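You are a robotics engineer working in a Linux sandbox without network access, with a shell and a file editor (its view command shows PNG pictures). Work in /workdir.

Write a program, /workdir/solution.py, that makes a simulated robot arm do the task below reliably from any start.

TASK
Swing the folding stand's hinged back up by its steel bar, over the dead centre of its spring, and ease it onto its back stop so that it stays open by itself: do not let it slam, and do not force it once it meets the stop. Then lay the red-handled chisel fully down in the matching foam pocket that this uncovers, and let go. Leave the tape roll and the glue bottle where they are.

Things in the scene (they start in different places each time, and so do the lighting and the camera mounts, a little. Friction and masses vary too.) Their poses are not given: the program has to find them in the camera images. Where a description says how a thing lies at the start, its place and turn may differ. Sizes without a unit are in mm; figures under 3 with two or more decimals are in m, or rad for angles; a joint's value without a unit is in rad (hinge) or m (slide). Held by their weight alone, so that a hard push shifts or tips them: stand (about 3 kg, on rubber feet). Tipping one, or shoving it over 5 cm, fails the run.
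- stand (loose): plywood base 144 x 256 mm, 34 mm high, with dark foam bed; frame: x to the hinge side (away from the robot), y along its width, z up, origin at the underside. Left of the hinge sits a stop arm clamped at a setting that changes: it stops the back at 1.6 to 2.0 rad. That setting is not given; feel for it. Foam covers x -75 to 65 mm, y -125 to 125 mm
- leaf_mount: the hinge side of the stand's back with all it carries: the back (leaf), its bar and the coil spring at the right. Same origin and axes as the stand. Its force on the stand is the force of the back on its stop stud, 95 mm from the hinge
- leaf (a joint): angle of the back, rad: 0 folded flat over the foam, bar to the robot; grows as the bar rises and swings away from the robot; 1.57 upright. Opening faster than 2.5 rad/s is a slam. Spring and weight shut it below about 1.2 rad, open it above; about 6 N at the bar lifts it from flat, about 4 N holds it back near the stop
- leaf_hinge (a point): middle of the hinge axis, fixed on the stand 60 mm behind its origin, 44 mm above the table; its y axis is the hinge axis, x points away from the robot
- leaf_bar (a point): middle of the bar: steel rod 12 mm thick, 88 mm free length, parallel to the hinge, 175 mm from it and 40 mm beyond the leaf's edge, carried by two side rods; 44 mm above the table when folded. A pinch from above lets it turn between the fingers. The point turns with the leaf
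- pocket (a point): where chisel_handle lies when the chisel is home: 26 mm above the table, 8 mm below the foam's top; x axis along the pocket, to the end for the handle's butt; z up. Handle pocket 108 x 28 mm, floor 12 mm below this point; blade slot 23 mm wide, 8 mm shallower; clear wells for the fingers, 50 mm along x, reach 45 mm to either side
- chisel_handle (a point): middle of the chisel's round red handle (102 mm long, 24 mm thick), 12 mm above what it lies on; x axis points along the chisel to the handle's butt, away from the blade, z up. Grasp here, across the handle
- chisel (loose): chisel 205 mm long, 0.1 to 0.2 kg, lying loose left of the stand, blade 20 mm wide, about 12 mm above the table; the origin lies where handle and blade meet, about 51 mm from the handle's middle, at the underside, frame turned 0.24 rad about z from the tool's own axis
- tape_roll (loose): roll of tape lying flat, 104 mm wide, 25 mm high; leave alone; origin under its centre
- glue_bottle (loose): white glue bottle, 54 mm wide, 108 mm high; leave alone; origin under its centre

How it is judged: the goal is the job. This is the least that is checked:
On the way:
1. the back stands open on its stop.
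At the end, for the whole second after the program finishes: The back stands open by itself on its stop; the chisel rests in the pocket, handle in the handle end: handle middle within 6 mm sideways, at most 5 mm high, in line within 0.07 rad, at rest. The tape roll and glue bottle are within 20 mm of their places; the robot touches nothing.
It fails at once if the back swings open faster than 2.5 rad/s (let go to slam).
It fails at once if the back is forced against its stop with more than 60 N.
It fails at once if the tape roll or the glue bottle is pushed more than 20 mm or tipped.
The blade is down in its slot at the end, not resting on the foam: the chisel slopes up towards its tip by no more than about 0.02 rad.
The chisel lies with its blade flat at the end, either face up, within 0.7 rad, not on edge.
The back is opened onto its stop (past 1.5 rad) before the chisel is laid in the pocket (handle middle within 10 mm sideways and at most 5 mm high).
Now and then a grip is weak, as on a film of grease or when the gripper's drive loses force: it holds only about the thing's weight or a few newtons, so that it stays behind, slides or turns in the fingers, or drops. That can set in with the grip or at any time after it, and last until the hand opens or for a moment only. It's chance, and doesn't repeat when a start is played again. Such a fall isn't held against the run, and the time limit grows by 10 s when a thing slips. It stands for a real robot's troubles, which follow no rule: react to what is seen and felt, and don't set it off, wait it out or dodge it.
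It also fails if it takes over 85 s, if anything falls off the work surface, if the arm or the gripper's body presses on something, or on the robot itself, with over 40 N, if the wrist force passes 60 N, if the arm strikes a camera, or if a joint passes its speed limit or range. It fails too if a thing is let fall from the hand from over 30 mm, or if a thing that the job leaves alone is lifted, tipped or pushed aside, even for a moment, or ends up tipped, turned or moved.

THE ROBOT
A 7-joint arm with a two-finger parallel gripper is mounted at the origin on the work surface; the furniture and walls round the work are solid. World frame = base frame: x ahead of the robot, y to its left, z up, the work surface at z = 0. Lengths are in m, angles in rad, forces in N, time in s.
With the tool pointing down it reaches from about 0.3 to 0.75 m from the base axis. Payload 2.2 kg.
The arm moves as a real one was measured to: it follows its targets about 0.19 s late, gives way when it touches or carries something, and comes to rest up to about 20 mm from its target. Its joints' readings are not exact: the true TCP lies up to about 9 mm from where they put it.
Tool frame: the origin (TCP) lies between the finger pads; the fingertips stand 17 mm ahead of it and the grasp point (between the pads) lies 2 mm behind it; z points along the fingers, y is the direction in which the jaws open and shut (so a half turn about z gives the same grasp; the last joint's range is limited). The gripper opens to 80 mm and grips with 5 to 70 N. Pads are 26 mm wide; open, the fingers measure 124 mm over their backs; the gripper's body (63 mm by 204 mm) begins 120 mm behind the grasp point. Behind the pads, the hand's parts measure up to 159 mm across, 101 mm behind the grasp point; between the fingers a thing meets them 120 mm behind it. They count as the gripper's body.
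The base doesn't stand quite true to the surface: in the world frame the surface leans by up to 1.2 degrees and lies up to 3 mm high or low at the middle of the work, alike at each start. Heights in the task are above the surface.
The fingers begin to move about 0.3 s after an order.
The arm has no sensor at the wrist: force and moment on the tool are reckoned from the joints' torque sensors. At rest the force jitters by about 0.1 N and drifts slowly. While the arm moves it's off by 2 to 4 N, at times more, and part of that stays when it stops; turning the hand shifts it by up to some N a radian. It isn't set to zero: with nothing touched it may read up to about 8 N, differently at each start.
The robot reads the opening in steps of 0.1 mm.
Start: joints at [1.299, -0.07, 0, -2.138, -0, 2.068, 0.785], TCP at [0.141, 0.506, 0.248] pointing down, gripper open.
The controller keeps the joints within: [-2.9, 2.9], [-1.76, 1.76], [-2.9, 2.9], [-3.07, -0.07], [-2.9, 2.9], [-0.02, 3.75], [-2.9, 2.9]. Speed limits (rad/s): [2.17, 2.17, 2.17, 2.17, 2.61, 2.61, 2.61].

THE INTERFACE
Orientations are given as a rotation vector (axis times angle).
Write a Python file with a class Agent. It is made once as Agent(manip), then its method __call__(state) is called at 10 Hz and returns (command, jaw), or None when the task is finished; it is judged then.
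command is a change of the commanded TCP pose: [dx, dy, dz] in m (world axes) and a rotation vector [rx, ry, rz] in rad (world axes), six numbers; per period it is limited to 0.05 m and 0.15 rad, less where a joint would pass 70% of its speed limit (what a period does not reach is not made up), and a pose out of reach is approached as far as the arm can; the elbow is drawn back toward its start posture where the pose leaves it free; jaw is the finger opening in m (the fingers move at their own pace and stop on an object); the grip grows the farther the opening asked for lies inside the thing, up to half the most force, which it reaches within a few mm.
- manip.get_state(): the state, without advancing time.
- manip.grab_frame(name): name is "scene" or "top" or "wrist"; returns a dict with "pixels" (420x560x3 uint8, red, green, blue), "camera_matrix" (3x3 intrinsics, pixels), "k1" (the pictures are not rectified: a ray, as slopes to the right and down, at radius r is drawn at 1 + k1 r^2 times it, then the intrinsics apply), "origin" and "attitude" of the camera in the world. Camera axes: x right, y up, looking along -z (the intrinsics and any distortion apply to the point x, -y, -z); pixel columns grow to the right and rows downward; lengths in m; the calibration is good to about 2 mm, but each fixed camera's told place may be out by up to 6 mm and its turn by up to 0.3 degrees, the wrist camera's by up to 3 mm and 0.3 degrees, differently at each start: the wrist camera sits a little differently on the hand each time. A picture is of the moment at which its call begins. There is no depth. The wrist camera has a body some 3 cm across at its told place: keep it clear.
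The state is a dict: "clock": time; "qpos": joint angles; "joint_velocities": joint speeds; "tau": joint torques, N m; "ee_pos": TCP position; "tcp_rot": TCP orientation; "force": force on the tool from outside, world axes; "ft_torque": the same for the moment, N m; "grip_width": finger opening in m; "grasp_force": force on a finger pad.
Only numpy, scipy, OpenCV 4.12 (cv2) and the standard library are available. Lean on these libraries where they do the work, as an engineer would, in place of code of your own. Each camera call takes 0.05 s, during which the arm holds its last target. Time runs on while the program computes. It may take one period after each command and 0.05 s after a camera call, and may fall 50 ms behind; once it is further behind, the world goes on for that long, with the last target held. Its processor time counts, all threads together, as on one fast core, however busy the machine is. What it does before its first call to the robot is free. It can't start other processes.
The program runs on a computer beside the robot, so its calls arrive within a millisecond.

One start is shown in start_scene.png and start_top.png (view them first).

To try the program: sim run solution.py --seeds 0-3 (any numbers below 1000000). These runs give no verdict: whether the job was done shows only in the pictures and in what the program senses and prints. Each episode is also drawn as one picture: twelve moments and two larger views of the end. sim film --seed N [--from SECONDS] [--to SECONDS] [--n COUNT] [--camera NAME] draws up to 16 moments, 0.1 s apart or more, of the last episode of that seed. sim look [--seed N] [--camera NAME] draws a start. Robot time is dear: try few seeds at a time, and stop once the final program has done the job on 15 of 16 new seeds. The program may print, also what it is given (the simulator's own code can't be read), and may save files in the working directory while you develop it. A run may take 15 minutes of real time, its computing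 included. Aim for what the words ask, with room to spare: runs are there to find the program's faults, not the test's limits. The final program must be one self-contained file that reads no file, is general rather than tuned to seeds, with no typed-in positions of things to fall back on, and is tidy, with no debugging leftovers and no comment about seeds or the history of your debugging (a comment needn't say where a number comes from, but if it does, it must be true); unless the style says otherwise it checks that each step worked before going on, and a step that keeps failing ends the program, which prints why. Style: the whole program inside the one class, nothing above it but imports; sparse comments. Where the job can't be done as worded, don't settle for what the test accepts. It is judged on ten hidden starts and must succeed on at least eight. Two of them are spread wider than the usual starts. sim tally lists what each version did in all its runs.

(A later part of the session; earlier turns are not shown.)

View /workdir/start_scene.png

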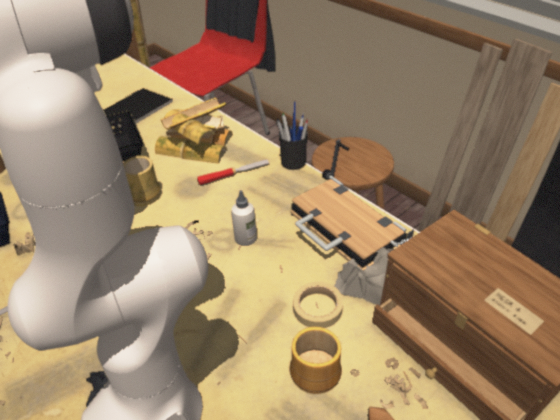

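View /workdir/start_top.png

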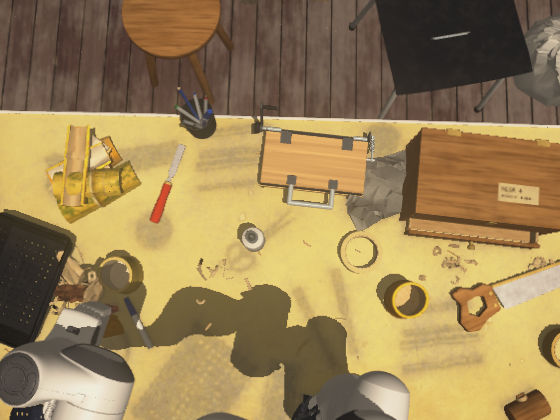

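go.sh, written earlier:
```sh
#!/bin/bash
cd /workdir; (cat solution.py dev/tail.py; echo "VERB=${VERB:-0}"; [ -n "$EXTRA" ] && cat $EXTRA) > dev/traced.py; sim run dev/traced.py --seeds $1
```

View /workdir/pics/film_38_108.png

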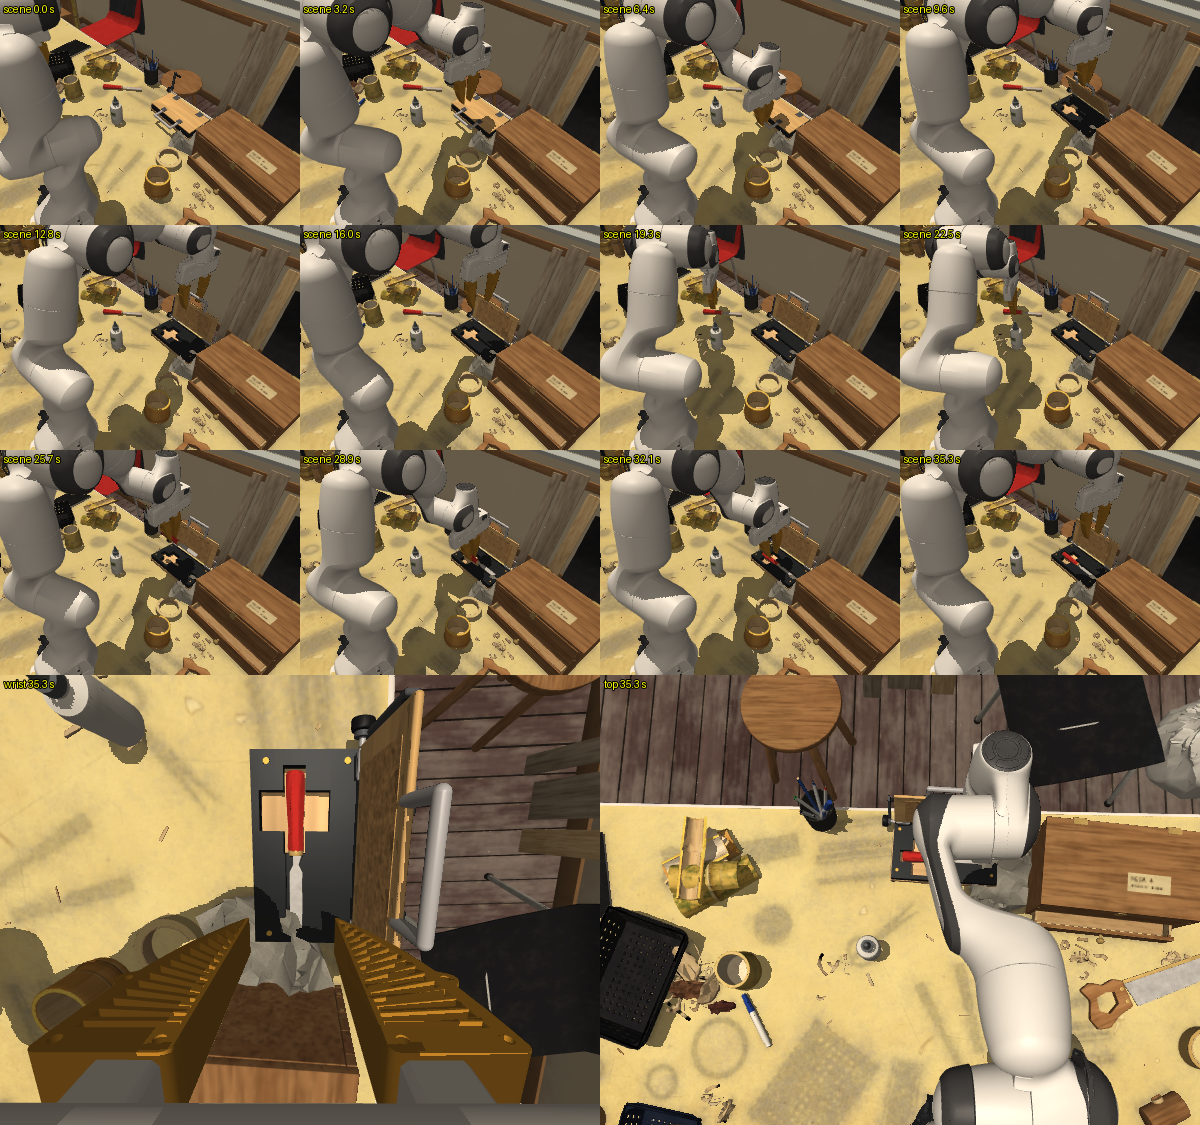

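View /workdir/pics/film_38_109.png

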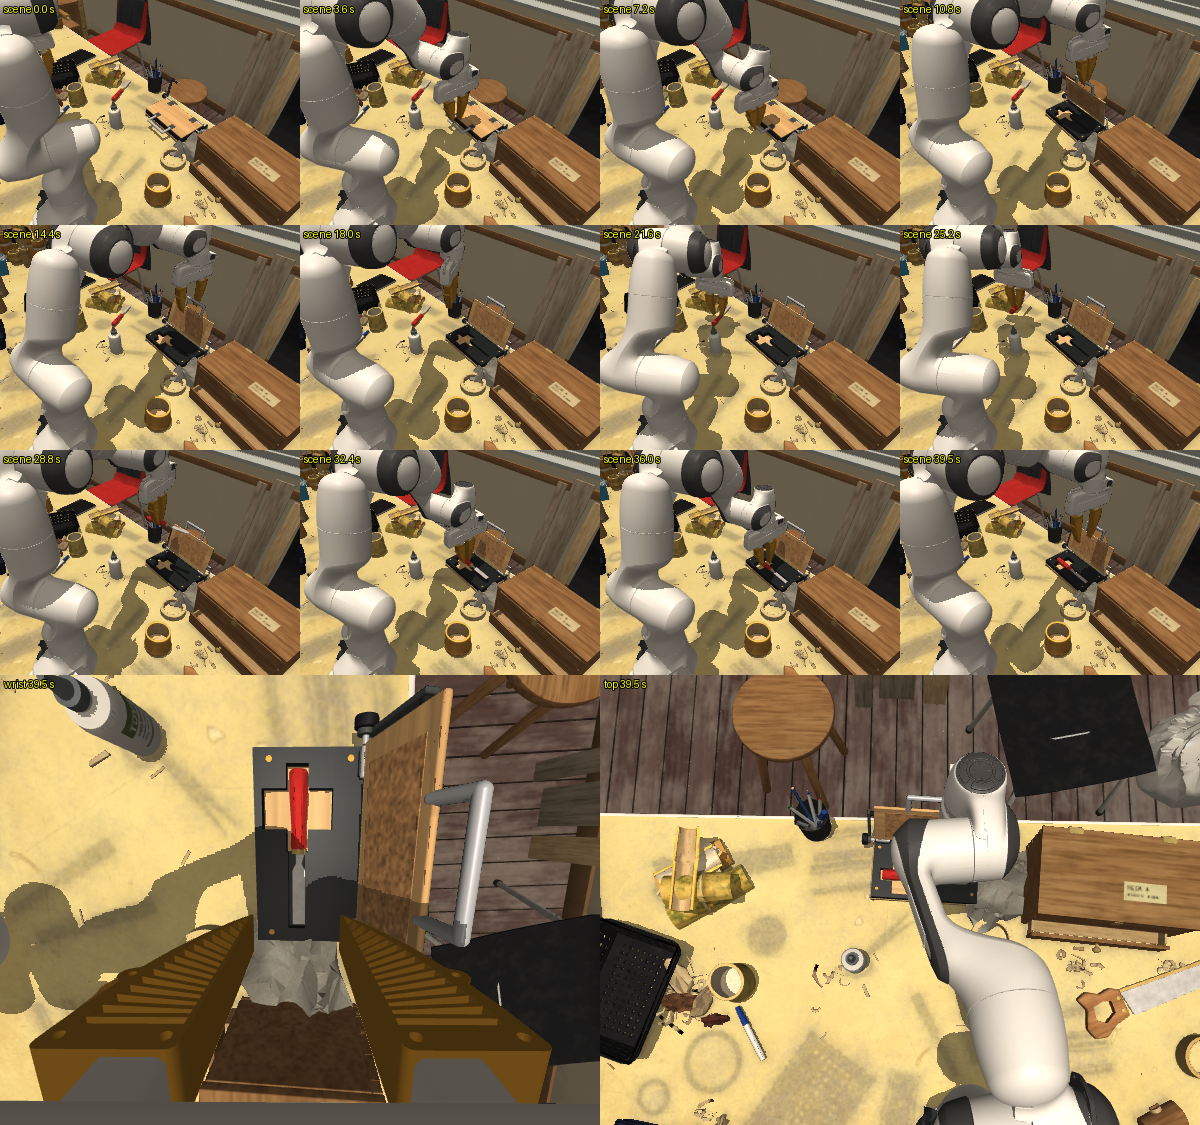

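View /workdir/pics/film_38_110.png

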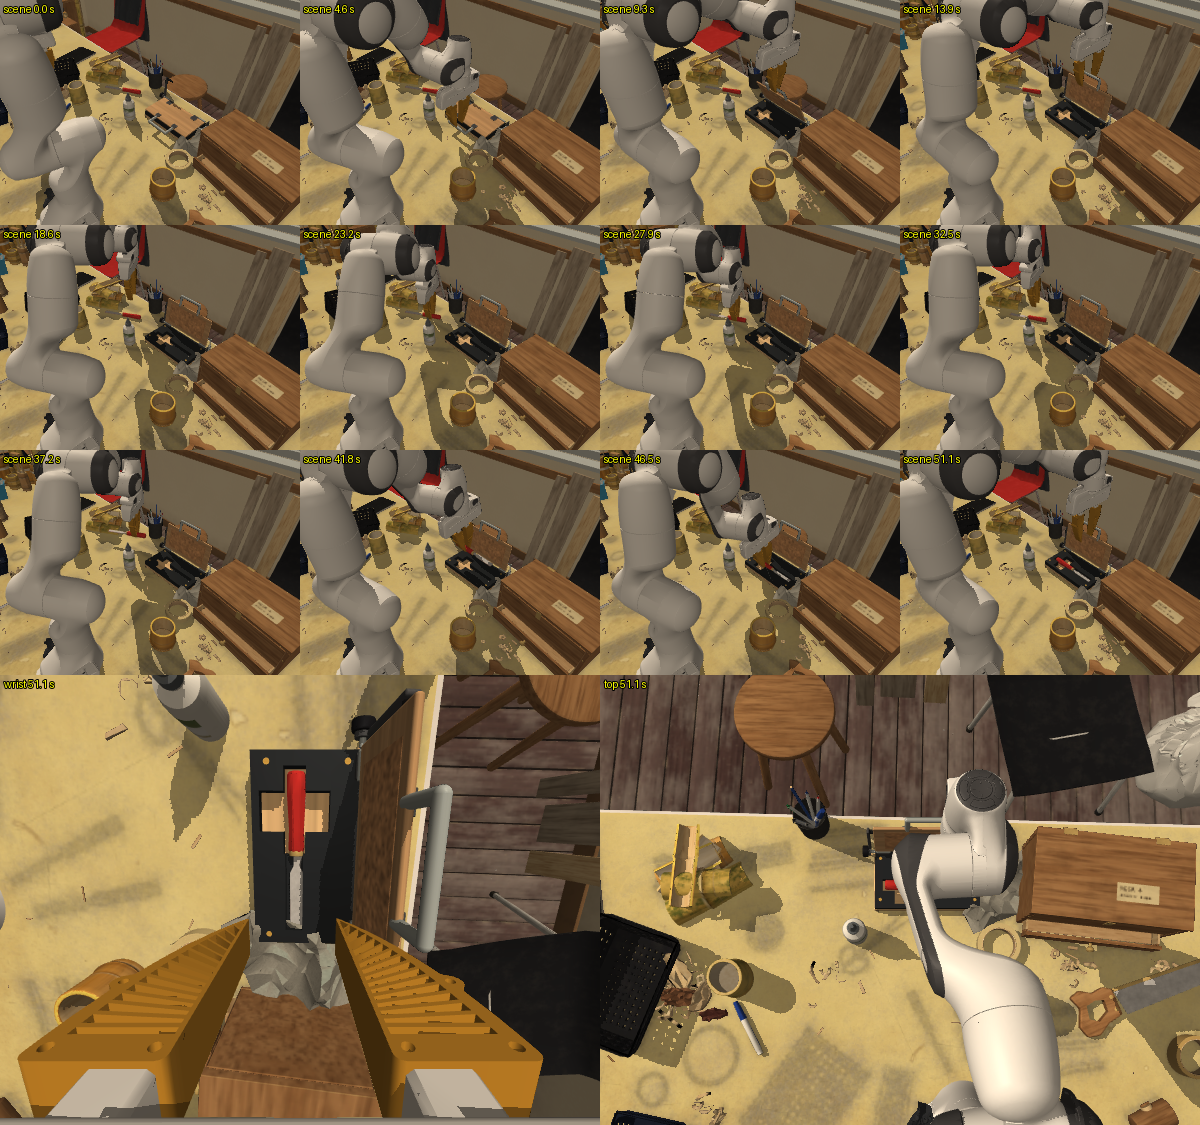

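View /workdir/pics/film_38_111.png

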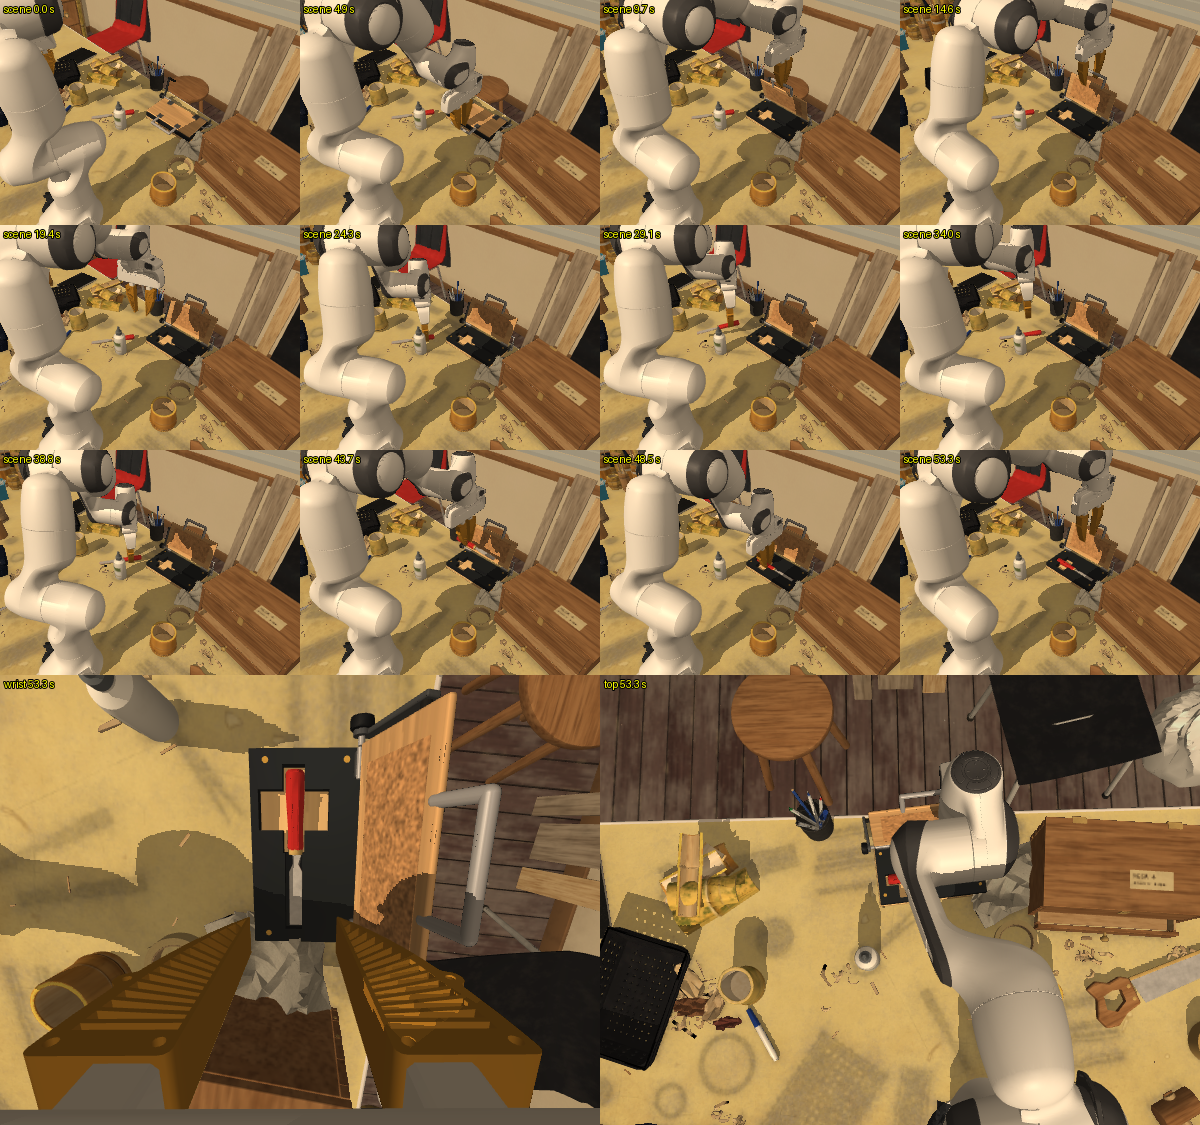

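```bash
cd /workdir; sim film --seed 110 --from 23.5 --to 26.5 --n 16 --camera wrist; sim film --seed 111 --from 25 --to 28 --n 16 --camera wrist; VERB=1 dev/go.sh 110
```

```text
picture: /workdir/pics/part_6_110.png
picture: /workdir/pics/part_7_111.png
seed 110: ran (38.54 s, 0.49 s of it while the program computed)
  peaks (forces smoothed over 0.04 s; joint_speed as a share of its limit): {'wrist_N': 6.89, 'joint_speed': 0.59}
  printed:
      0.0 the stand [530.8, 92.3, -0.1, 0.0, 0.0, 27.5] 0.90
      2.8 the folded stand [548.7, 90.7, 4.4, 3.7, 9.4, 37.8] 0.90
      4.0 the folded stand [547.4, 91.6, 3.8, 3.7, 9.7, 39.5] 0.92
      6.3 the held bar [546.8, 92.2, 3.6, 3.9, 9.8, 40.4] 0.93
    13.7 s, the back rests on its stop at 1.69 rad
      15.4 the foam [550.7, 86.7, 4.3, 2.4, 6.5, 34.2] 0.90
      15.4 the pocket [528.8, 139.0, 30.5, 6.5, -2.4, 1604.7] 0.98
      pocket [-20.2, 53.1, 26.0, -0.0, 0.0, 1570.6]
      19.0 the chisel [539.6, 412.0, 12.6, -4.5, 4.3, -1026.2] 0.97
      20.8 the chisel [537.9, 412.3, 13.7, -4.4, 3.3, -1024.7] 0.94
      24.9 in hand [3.2, 0.0, -7.4, -3.2, -1.2, 12.6] w=20.1
      lean -0.17500000000000002 camshift 0.5 q7 2.47
      29.2 in hand [3.3, 0.2, -7.5, -3.0, -1.8, 12.8] w=20.1
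      29.2 the open stand [549.2, 90.8, 4.9, 2.6, 5.4, 39.6] 0.82
      30.5 in hand [3.4, 0.1, -7.3, -3.0, -0.9, 12.6] w=20.1
      30.5 the open stand [548.2, 91.5, 5.0, 2.3, 4.4, 39.9] 0.87
      33.7 in hand [3.4, 0.1, -7.2, -3.0, -0.8, 11.5] w=20.1
      33.7 the open stand [547.8, 92.0, 4.8, 2.1, 3.4, 40.6] 0.89
      33.7 lie [0.4, 0.2, -1.4, -177.3, -1.7, -0.8] tip [ 0.3 -1.6]
      35.9 the open stand [547.3, 90.6, 5.3, 3.3, 2.5, 40.8] 0.86
      37.0 the open stand [549.8, 85.8, 3.7, 2.6, 3.0, 34.5] 0.93
      37.0 the chisel [526.8, 145.8, 32.1, -108.1, -19.5, 1618.3] 0.94
      37.0 lie [1.5, -1.3, 1.1, -111.5, -17.4, 7.3] tip [-2.4 -1.6]
    Done: the back is open and the chisel lies in its pocket.
      swing radial 3.3
    saved run_2871_0
seed 110 drawn, picture: /workdir/pics/film_39_110.png
1 run
```

View /workdir/pics/part_6_110.png

View /workdir/pics/part_7_111.png

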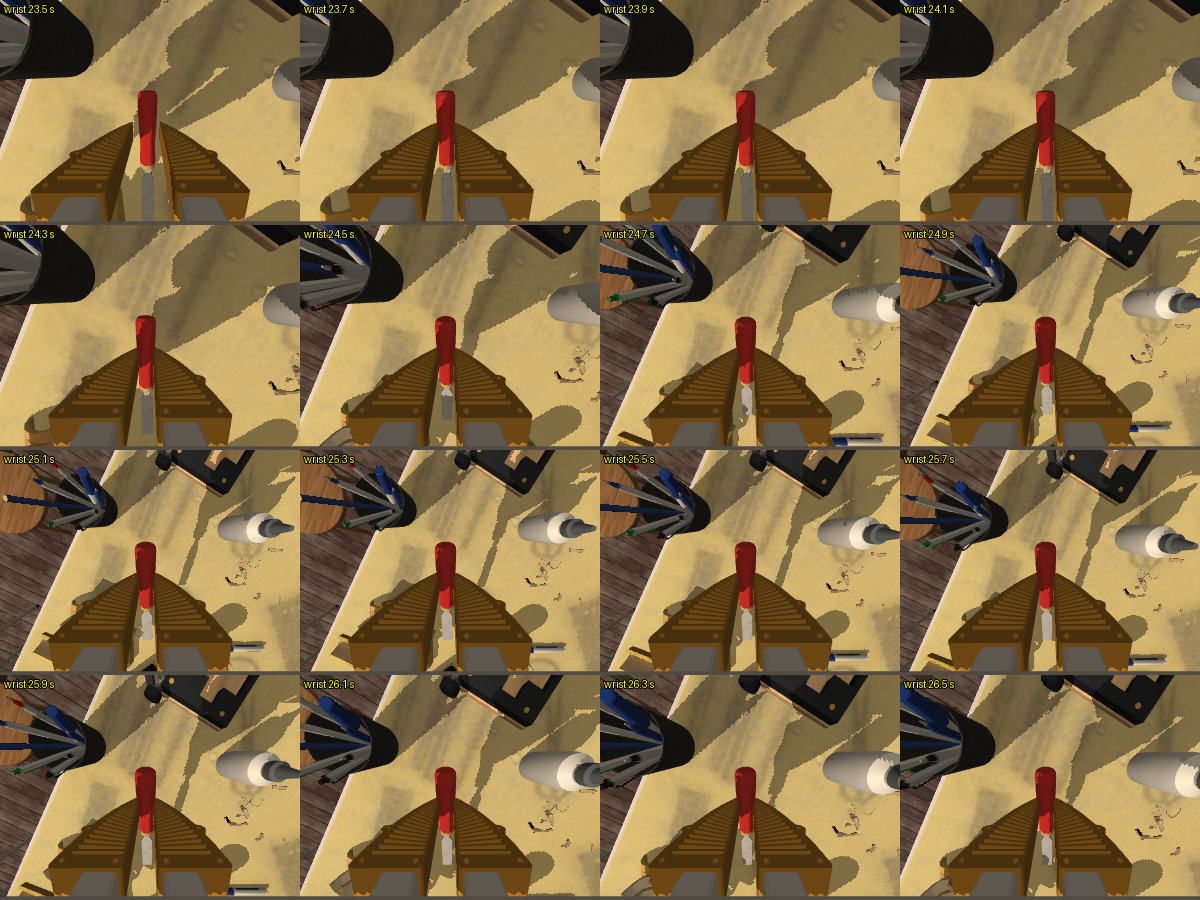

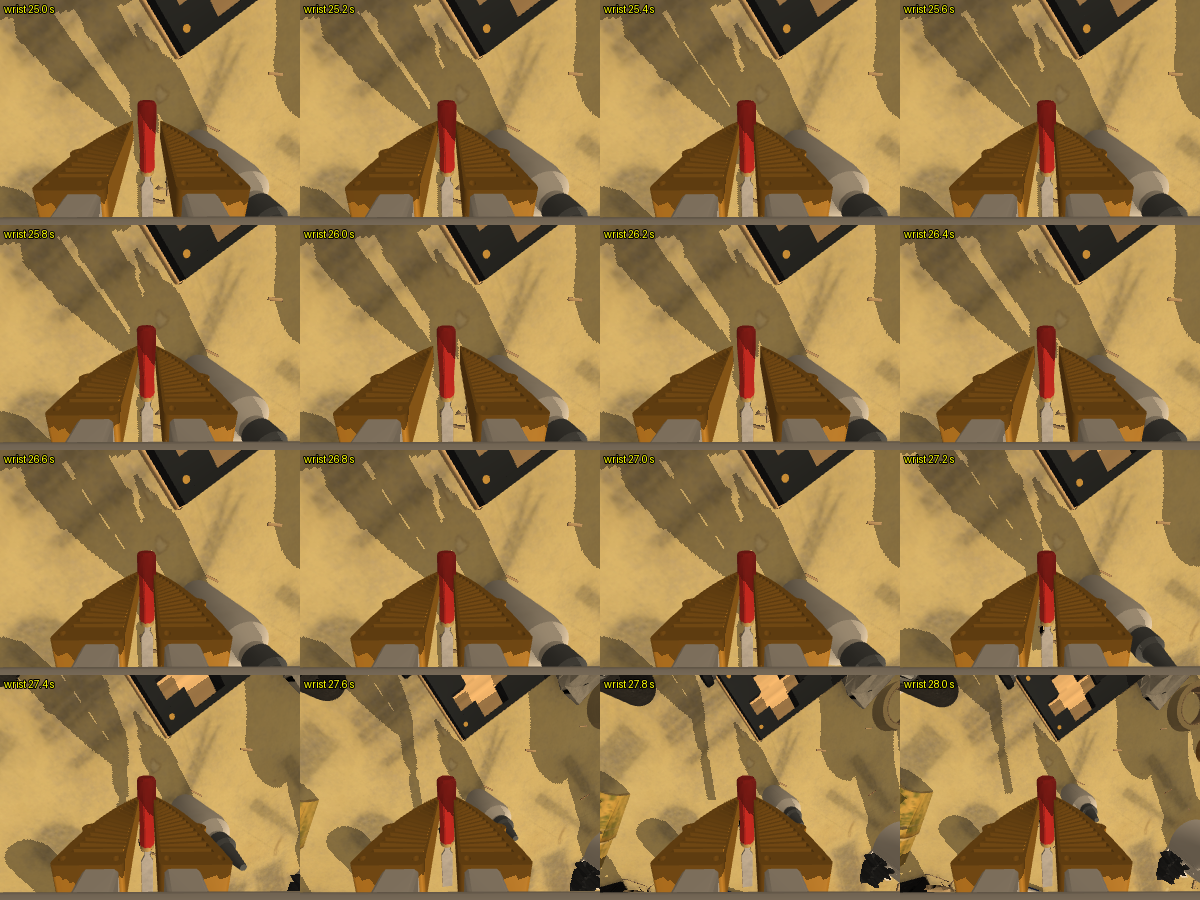

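```bash
cd /workdir; VERB=1 dev/go.sh 111
```

```text
seed 111: ran (39.53 s, 0.48 s of it while the program computed)
  peaks (forces smoothed over 0.04 s; joint_speed as a share of its limit): {'wrist_N': 6.83, 'joint_speed': 0.61}
  printed:
      0.0 the stand [558.0, 100.6, -0.2, 0.0, 0.0, 89.3] 0.93
      2.9 the folded stand [565.5, 104.3, 3.2, 6.9, 8.8, 111.5] 0.95
      4.1 the folded stand [564.1, 105.3, 2.7, 5.8, 9.9, 114.0] 0.94
      6.4 the held bar [563.6, 105.8, 2.3, 4.5, 9.8, 115.4] 0.92
    15.7 s, the back rests on its stop at 1.91 rad
      17.5 the foam [567.3, 100.1, 3.4, 0.6, 7.5, 107.4] 0.95
      17.5 the pocket [541.8, 150.7, 29.6, 7.5, -0.6, 1678.1] 0.98
      pocket [-20.1, 53.1, 26.0, -0.0, 0.0, 1570.8]
      20.6 the chisel [409.4, 311.1, 13.5, -3.9, 5.3, -515.4] 0.95
      22.4 the chisel [407.6, 311.7, 15.1, -3.8, 4.2, -513.8] 0.93
      26.5 in hand [-9.3, -0.4, -9.3, 120.3, 1.2, 3.3] w=20.5
      lean -0.12032208526836463 camshift 0.0 q7 1.99
      30.2 in hand [-9.1, -0.1, -9.2, 120.0, 1.1, 2.1] w=20.5
      30.2 the open stand [566.4, 103.6, 3.4, -0.5, 6.7, 111.6] 0.85
      31.5 in hand [-9.2, -0.2, -9.2, 120.0, 0.7, 3.4] w=20.5
      31.5 the open stand [565.6, 104.3, 3.5, -0.8, 6.2, 112.6] 0.86
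      34.7 in hand [-9.3, -0.1, -9.1, 120.0, 1.0, 2.9] w=20.5
      34.7 the open stand [565.1, 104.8, 3.6, -0.9, 5.3, 113.0] 0.90
      34.7 lie [-0.5, -0.8, -1.0, -1.9, -0.6, 0.1] tip [-0.8 -1. ]
      36.9 the open stand [564.1, 103.4, 3.8, 0.1, 3.6, 113.5] 0.89
      38.0 the open stand [566.2, 99.1, 2.3, -0.8, 4.9, 107.8] 0.97
      38.0 the chisel [539.3, 155.4, 31.1, -69.3, -23.1, 1687.4] 0.97
      38.0 lie [0.1, -0.0, 1.4, -74.6, -23.9, 3.8] tip [-0.6 -2.3]
    Done: the back is open and the chisel lies in its pocket.
      swing radial 3.7
    saved run_7024_0
seed 111 drawn, picture: /workdir/pics/film_40_111.png
1 run
```

```bash
cd /workdir; md5sum solution.py; sim run solution.py --seeds 112-115
```

```text
175bf0185d7f223b992aa1f55eba0ef3  solution.py
seed 112: ran (35.07 s, 0.52 s of it while the program computed)
  peaks (forces smoothed over 0.04 s; joint_speed as a share of its limit): {'wrist_N': 6.71, 'joint_speed': 0.7}
  printed:
    13.8 s, the back rests on its stop at 1.67 rad
    Done: the back is open and the chisel lies in its pocket.
seed 113: ran (38.2 s, 0.5 s of it while the program computed)
  peaks (forces smoothed over 0.04 s; joint_speed as a share of its limit): {'wrist_N': 6.67, 'joint_speed': 0.58}
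  printed:
    14.8 s, the back rests on its stop at 1.78 rad
    Done: the back is open and the chisel lies in its pocket.
seed 114: ran (37.02 s, 0.52 s of it while the program computed)
  peaks (forces smoothed over 0.04 s; joint_speed as a share of its limit): {'wrist_N': 7.16, 'joint_speed': 0.63}
  printed:
    13.7 s, the back rests on its stop at 1.69 rad
    Done: the back is open and the chisel lies in its pocket.
seed 115: ran (39.93 s, 0.48 s of it while the program computed)
  peaks (forces smoothed over 0.04 s; joint_speed as a share of its limit): {'wrist_N': 7.39, 'joint_speed': 0.47}
  printed:
    15.5 s, the back rests on its stop at 1.88 rad
    Done: the back is open and the chisel lies in its pocket.
seed 112 drawn, picture: /workdir/pics/film_44_112.png
seed 113 drawn, picture: /workdir/pics/film_44_113.png
seed 114 drawn, picture: /workdir/pics/film_44_114.png
seed 115 drawn, picture: /workdir/pics/film_44_115.png
4 run
```

View /workdir/pics/film_44_112.png

View /workdir/pics/film_44_113.png

View /workdir/pics/film_44_114.png

View /workdir/pics/film_44_115.png

```bash
cd /workdir; sim tally; grep -nE "seed|debug|TODO|open\(|pickle" solution.py; head -8 solution.py
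```

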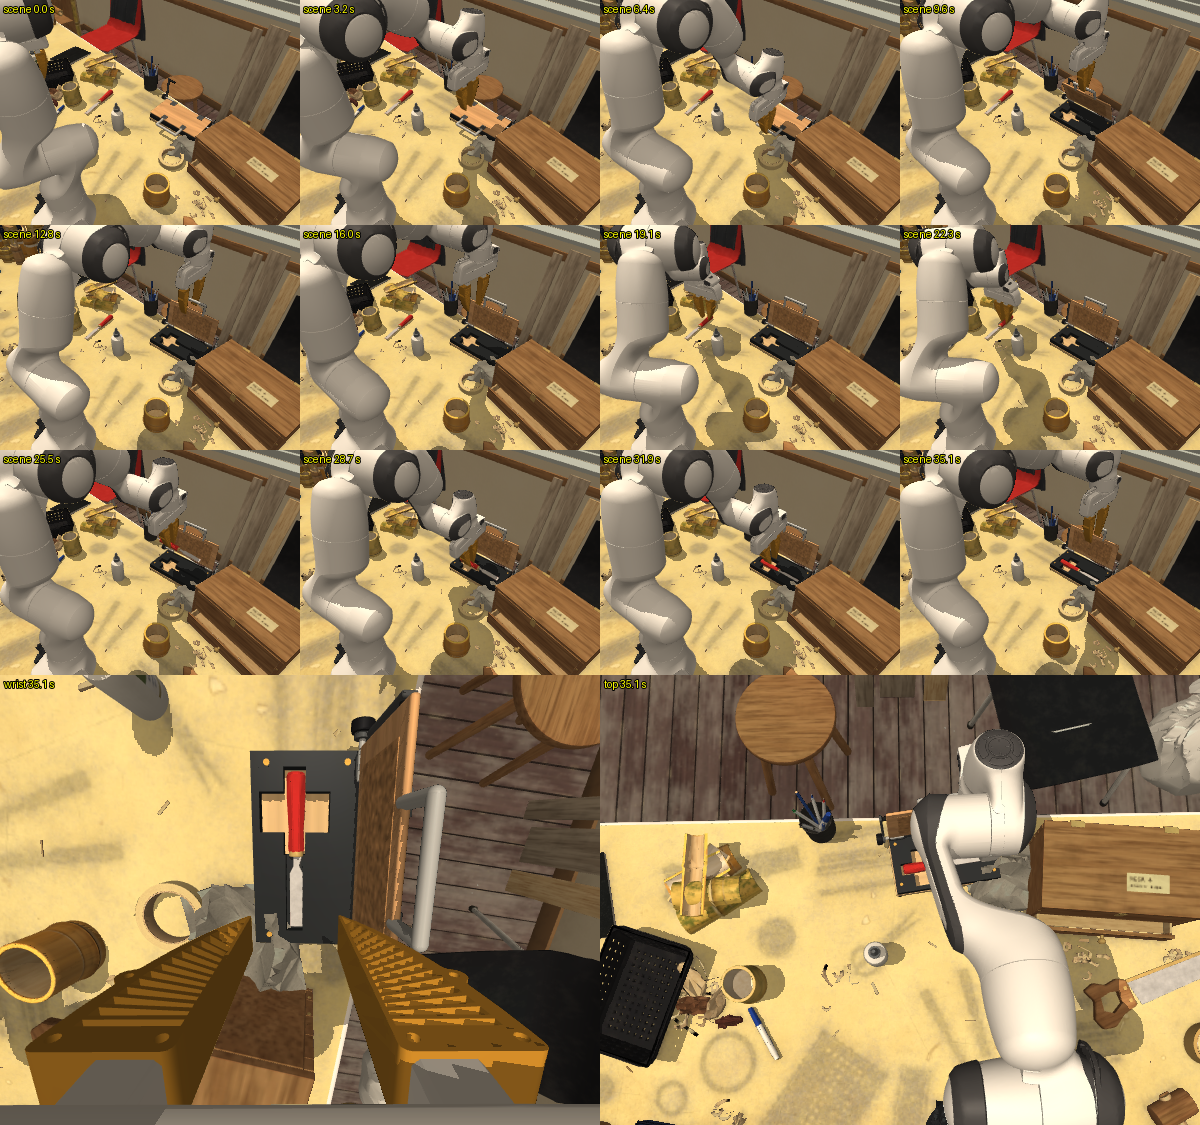

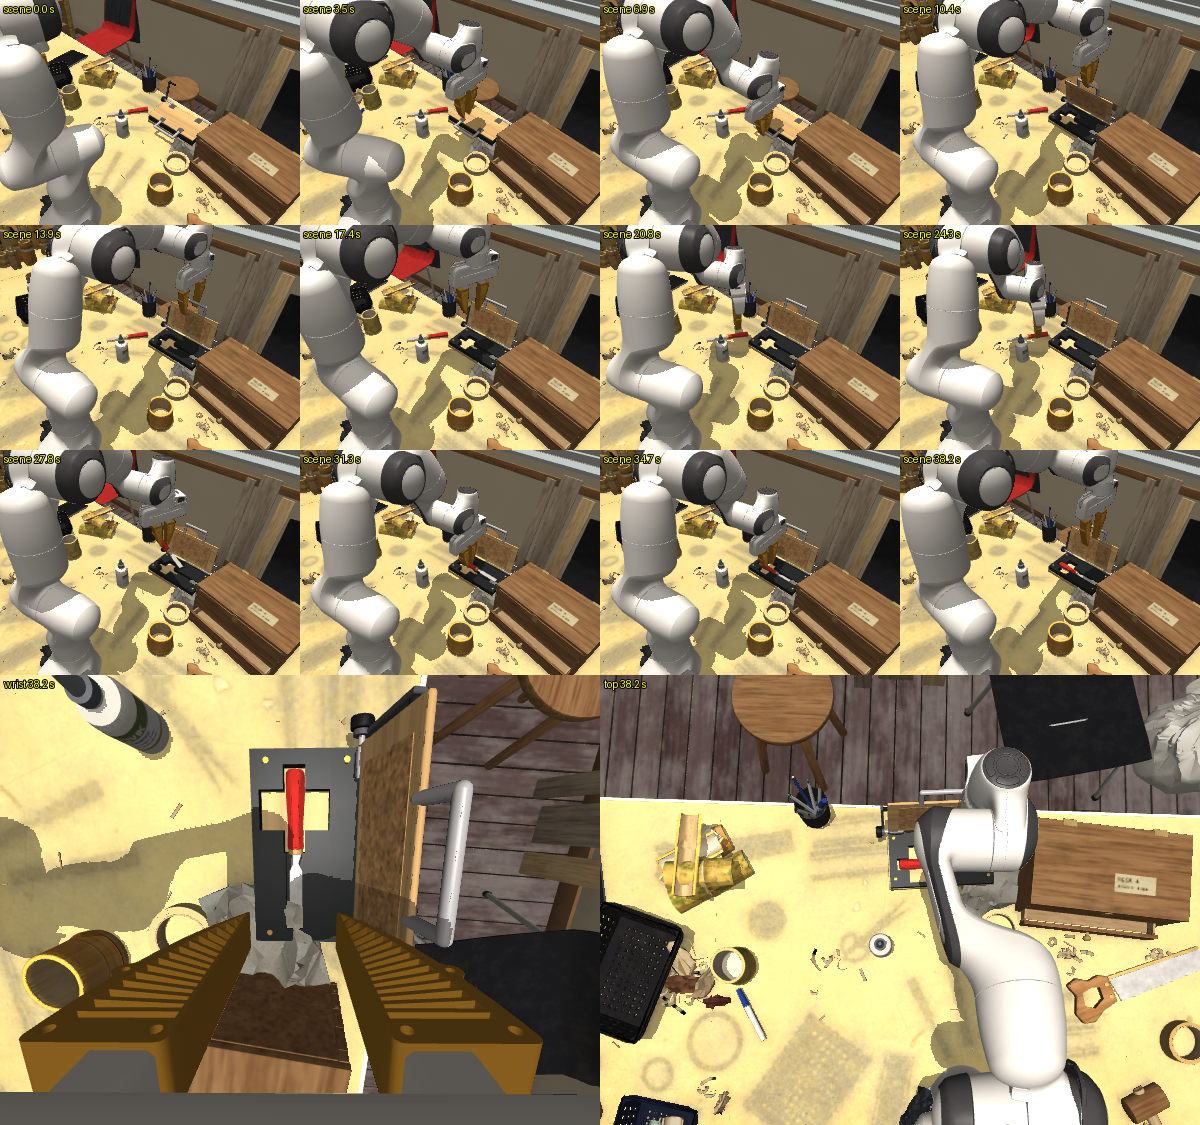

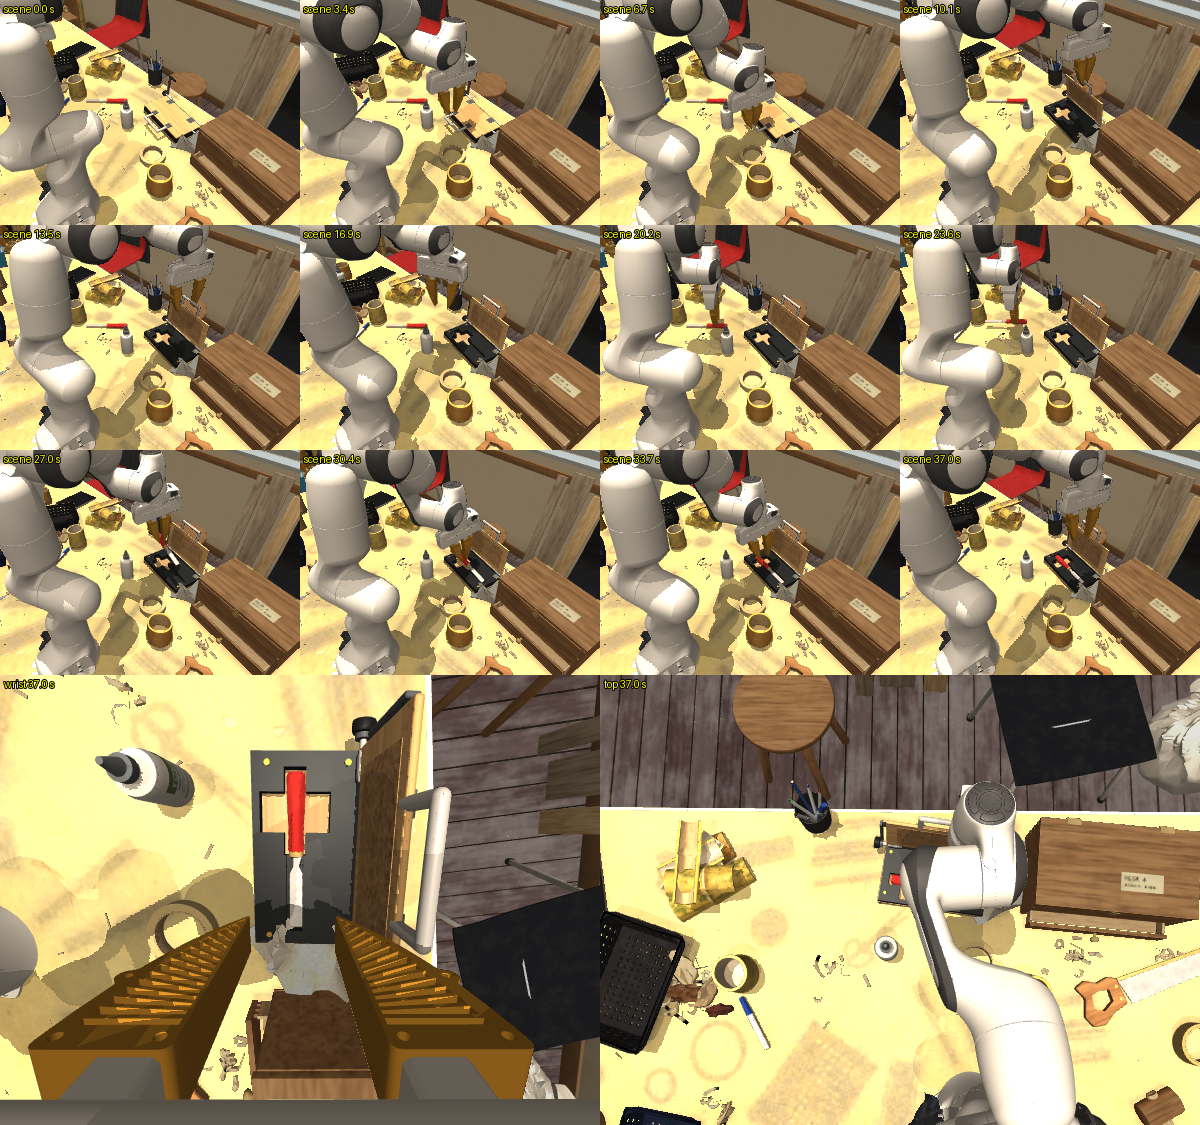

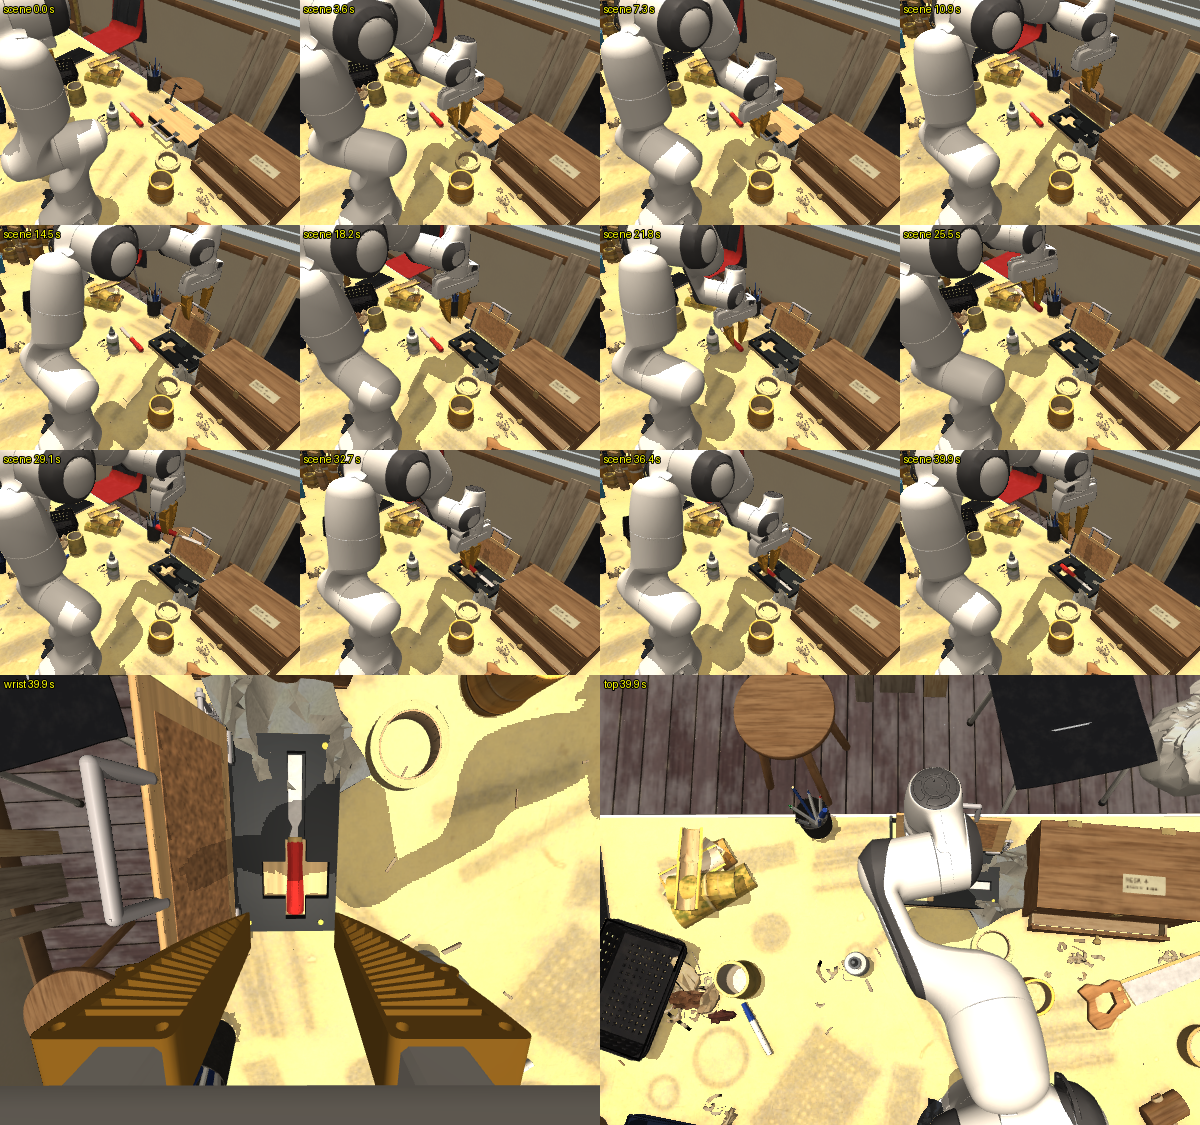

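```text
versions 1-6: 7 runs
version 7, dev/traced.py: 2 runs, on seeds 23,33; peak wrist force 9 N, highest fall 0 mm, largest shift of a thing to be left alone 0 mm
version 8, dev/traced.py: 9 runs, on seeds 3-11; peak wrist force 7 N, highest fall 0 mm, largest shift of a thing to be left alone 0 mm
version 9, dev/traced.py: 1 runs, on seeds 12; peak wrist force 6 N, highest fall 0 mm, largest shift of a thing to be left alone 0 mm
version 10, dev/traced.py: 1 runs, on seeds 13; peak wrist force 7 N, highest fall 88 mm, largest shift of a thing to be left alone 0 mm
version 11, dev/traced.py: 1 runs, on seeds 14; peak wrist force 7 N, highest fall 63 mm, largest shift of a thing to be left alone 0 mm
version 12, dev/traced.py: 1 runs, on seeds 16; peak wrist force 6 N, highest fall 75 mm, largest shift of a thing to be left alone 0 mm
version 13, dev/traced.py: 1 runs, on seeds 17; peak wrist force 7 N, highest fall 54 mm, largest shift of a thing to be left alone 0 mm
version 14, dev/traced.py: 1 runs, on seeds 18; peak wrist force 7 N, highest fall 0 mm, largest shift of a thing to be left alone 0 mm
version 15, dev/traced.py: 1 runs, on seeds 44; peak wrist force 7 N, highest fall 0 mm, largest shift of a thing to be left alone 0 mm
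version 16, dev/traced.py: 1 runs, on seeds 19; peak wrist force 20 N, highest fall 9 mm, largest shift of a thing to be left alone 0 mm
version 17, solution.py as it stands: 16 runs, on seeds 100-115; peak wrist force 9 N, highest fall 0 mm, largest shift of a thing to be left alone 0 mm
version 18, dev/traced.py: 2 runs, on seeds 110-111; peak wrist force 7 N, highest fall 0 mm, largest shift of a thing to be left alone 0 mm
import cv2
import numpy as np
from scipy.spatial import KDTree
from scipy.spatial.transform import Rotation


class Agent:
    """Opens the folding stand and lays the chisel in its pocket. Poses are 4x4 matrices."""
```

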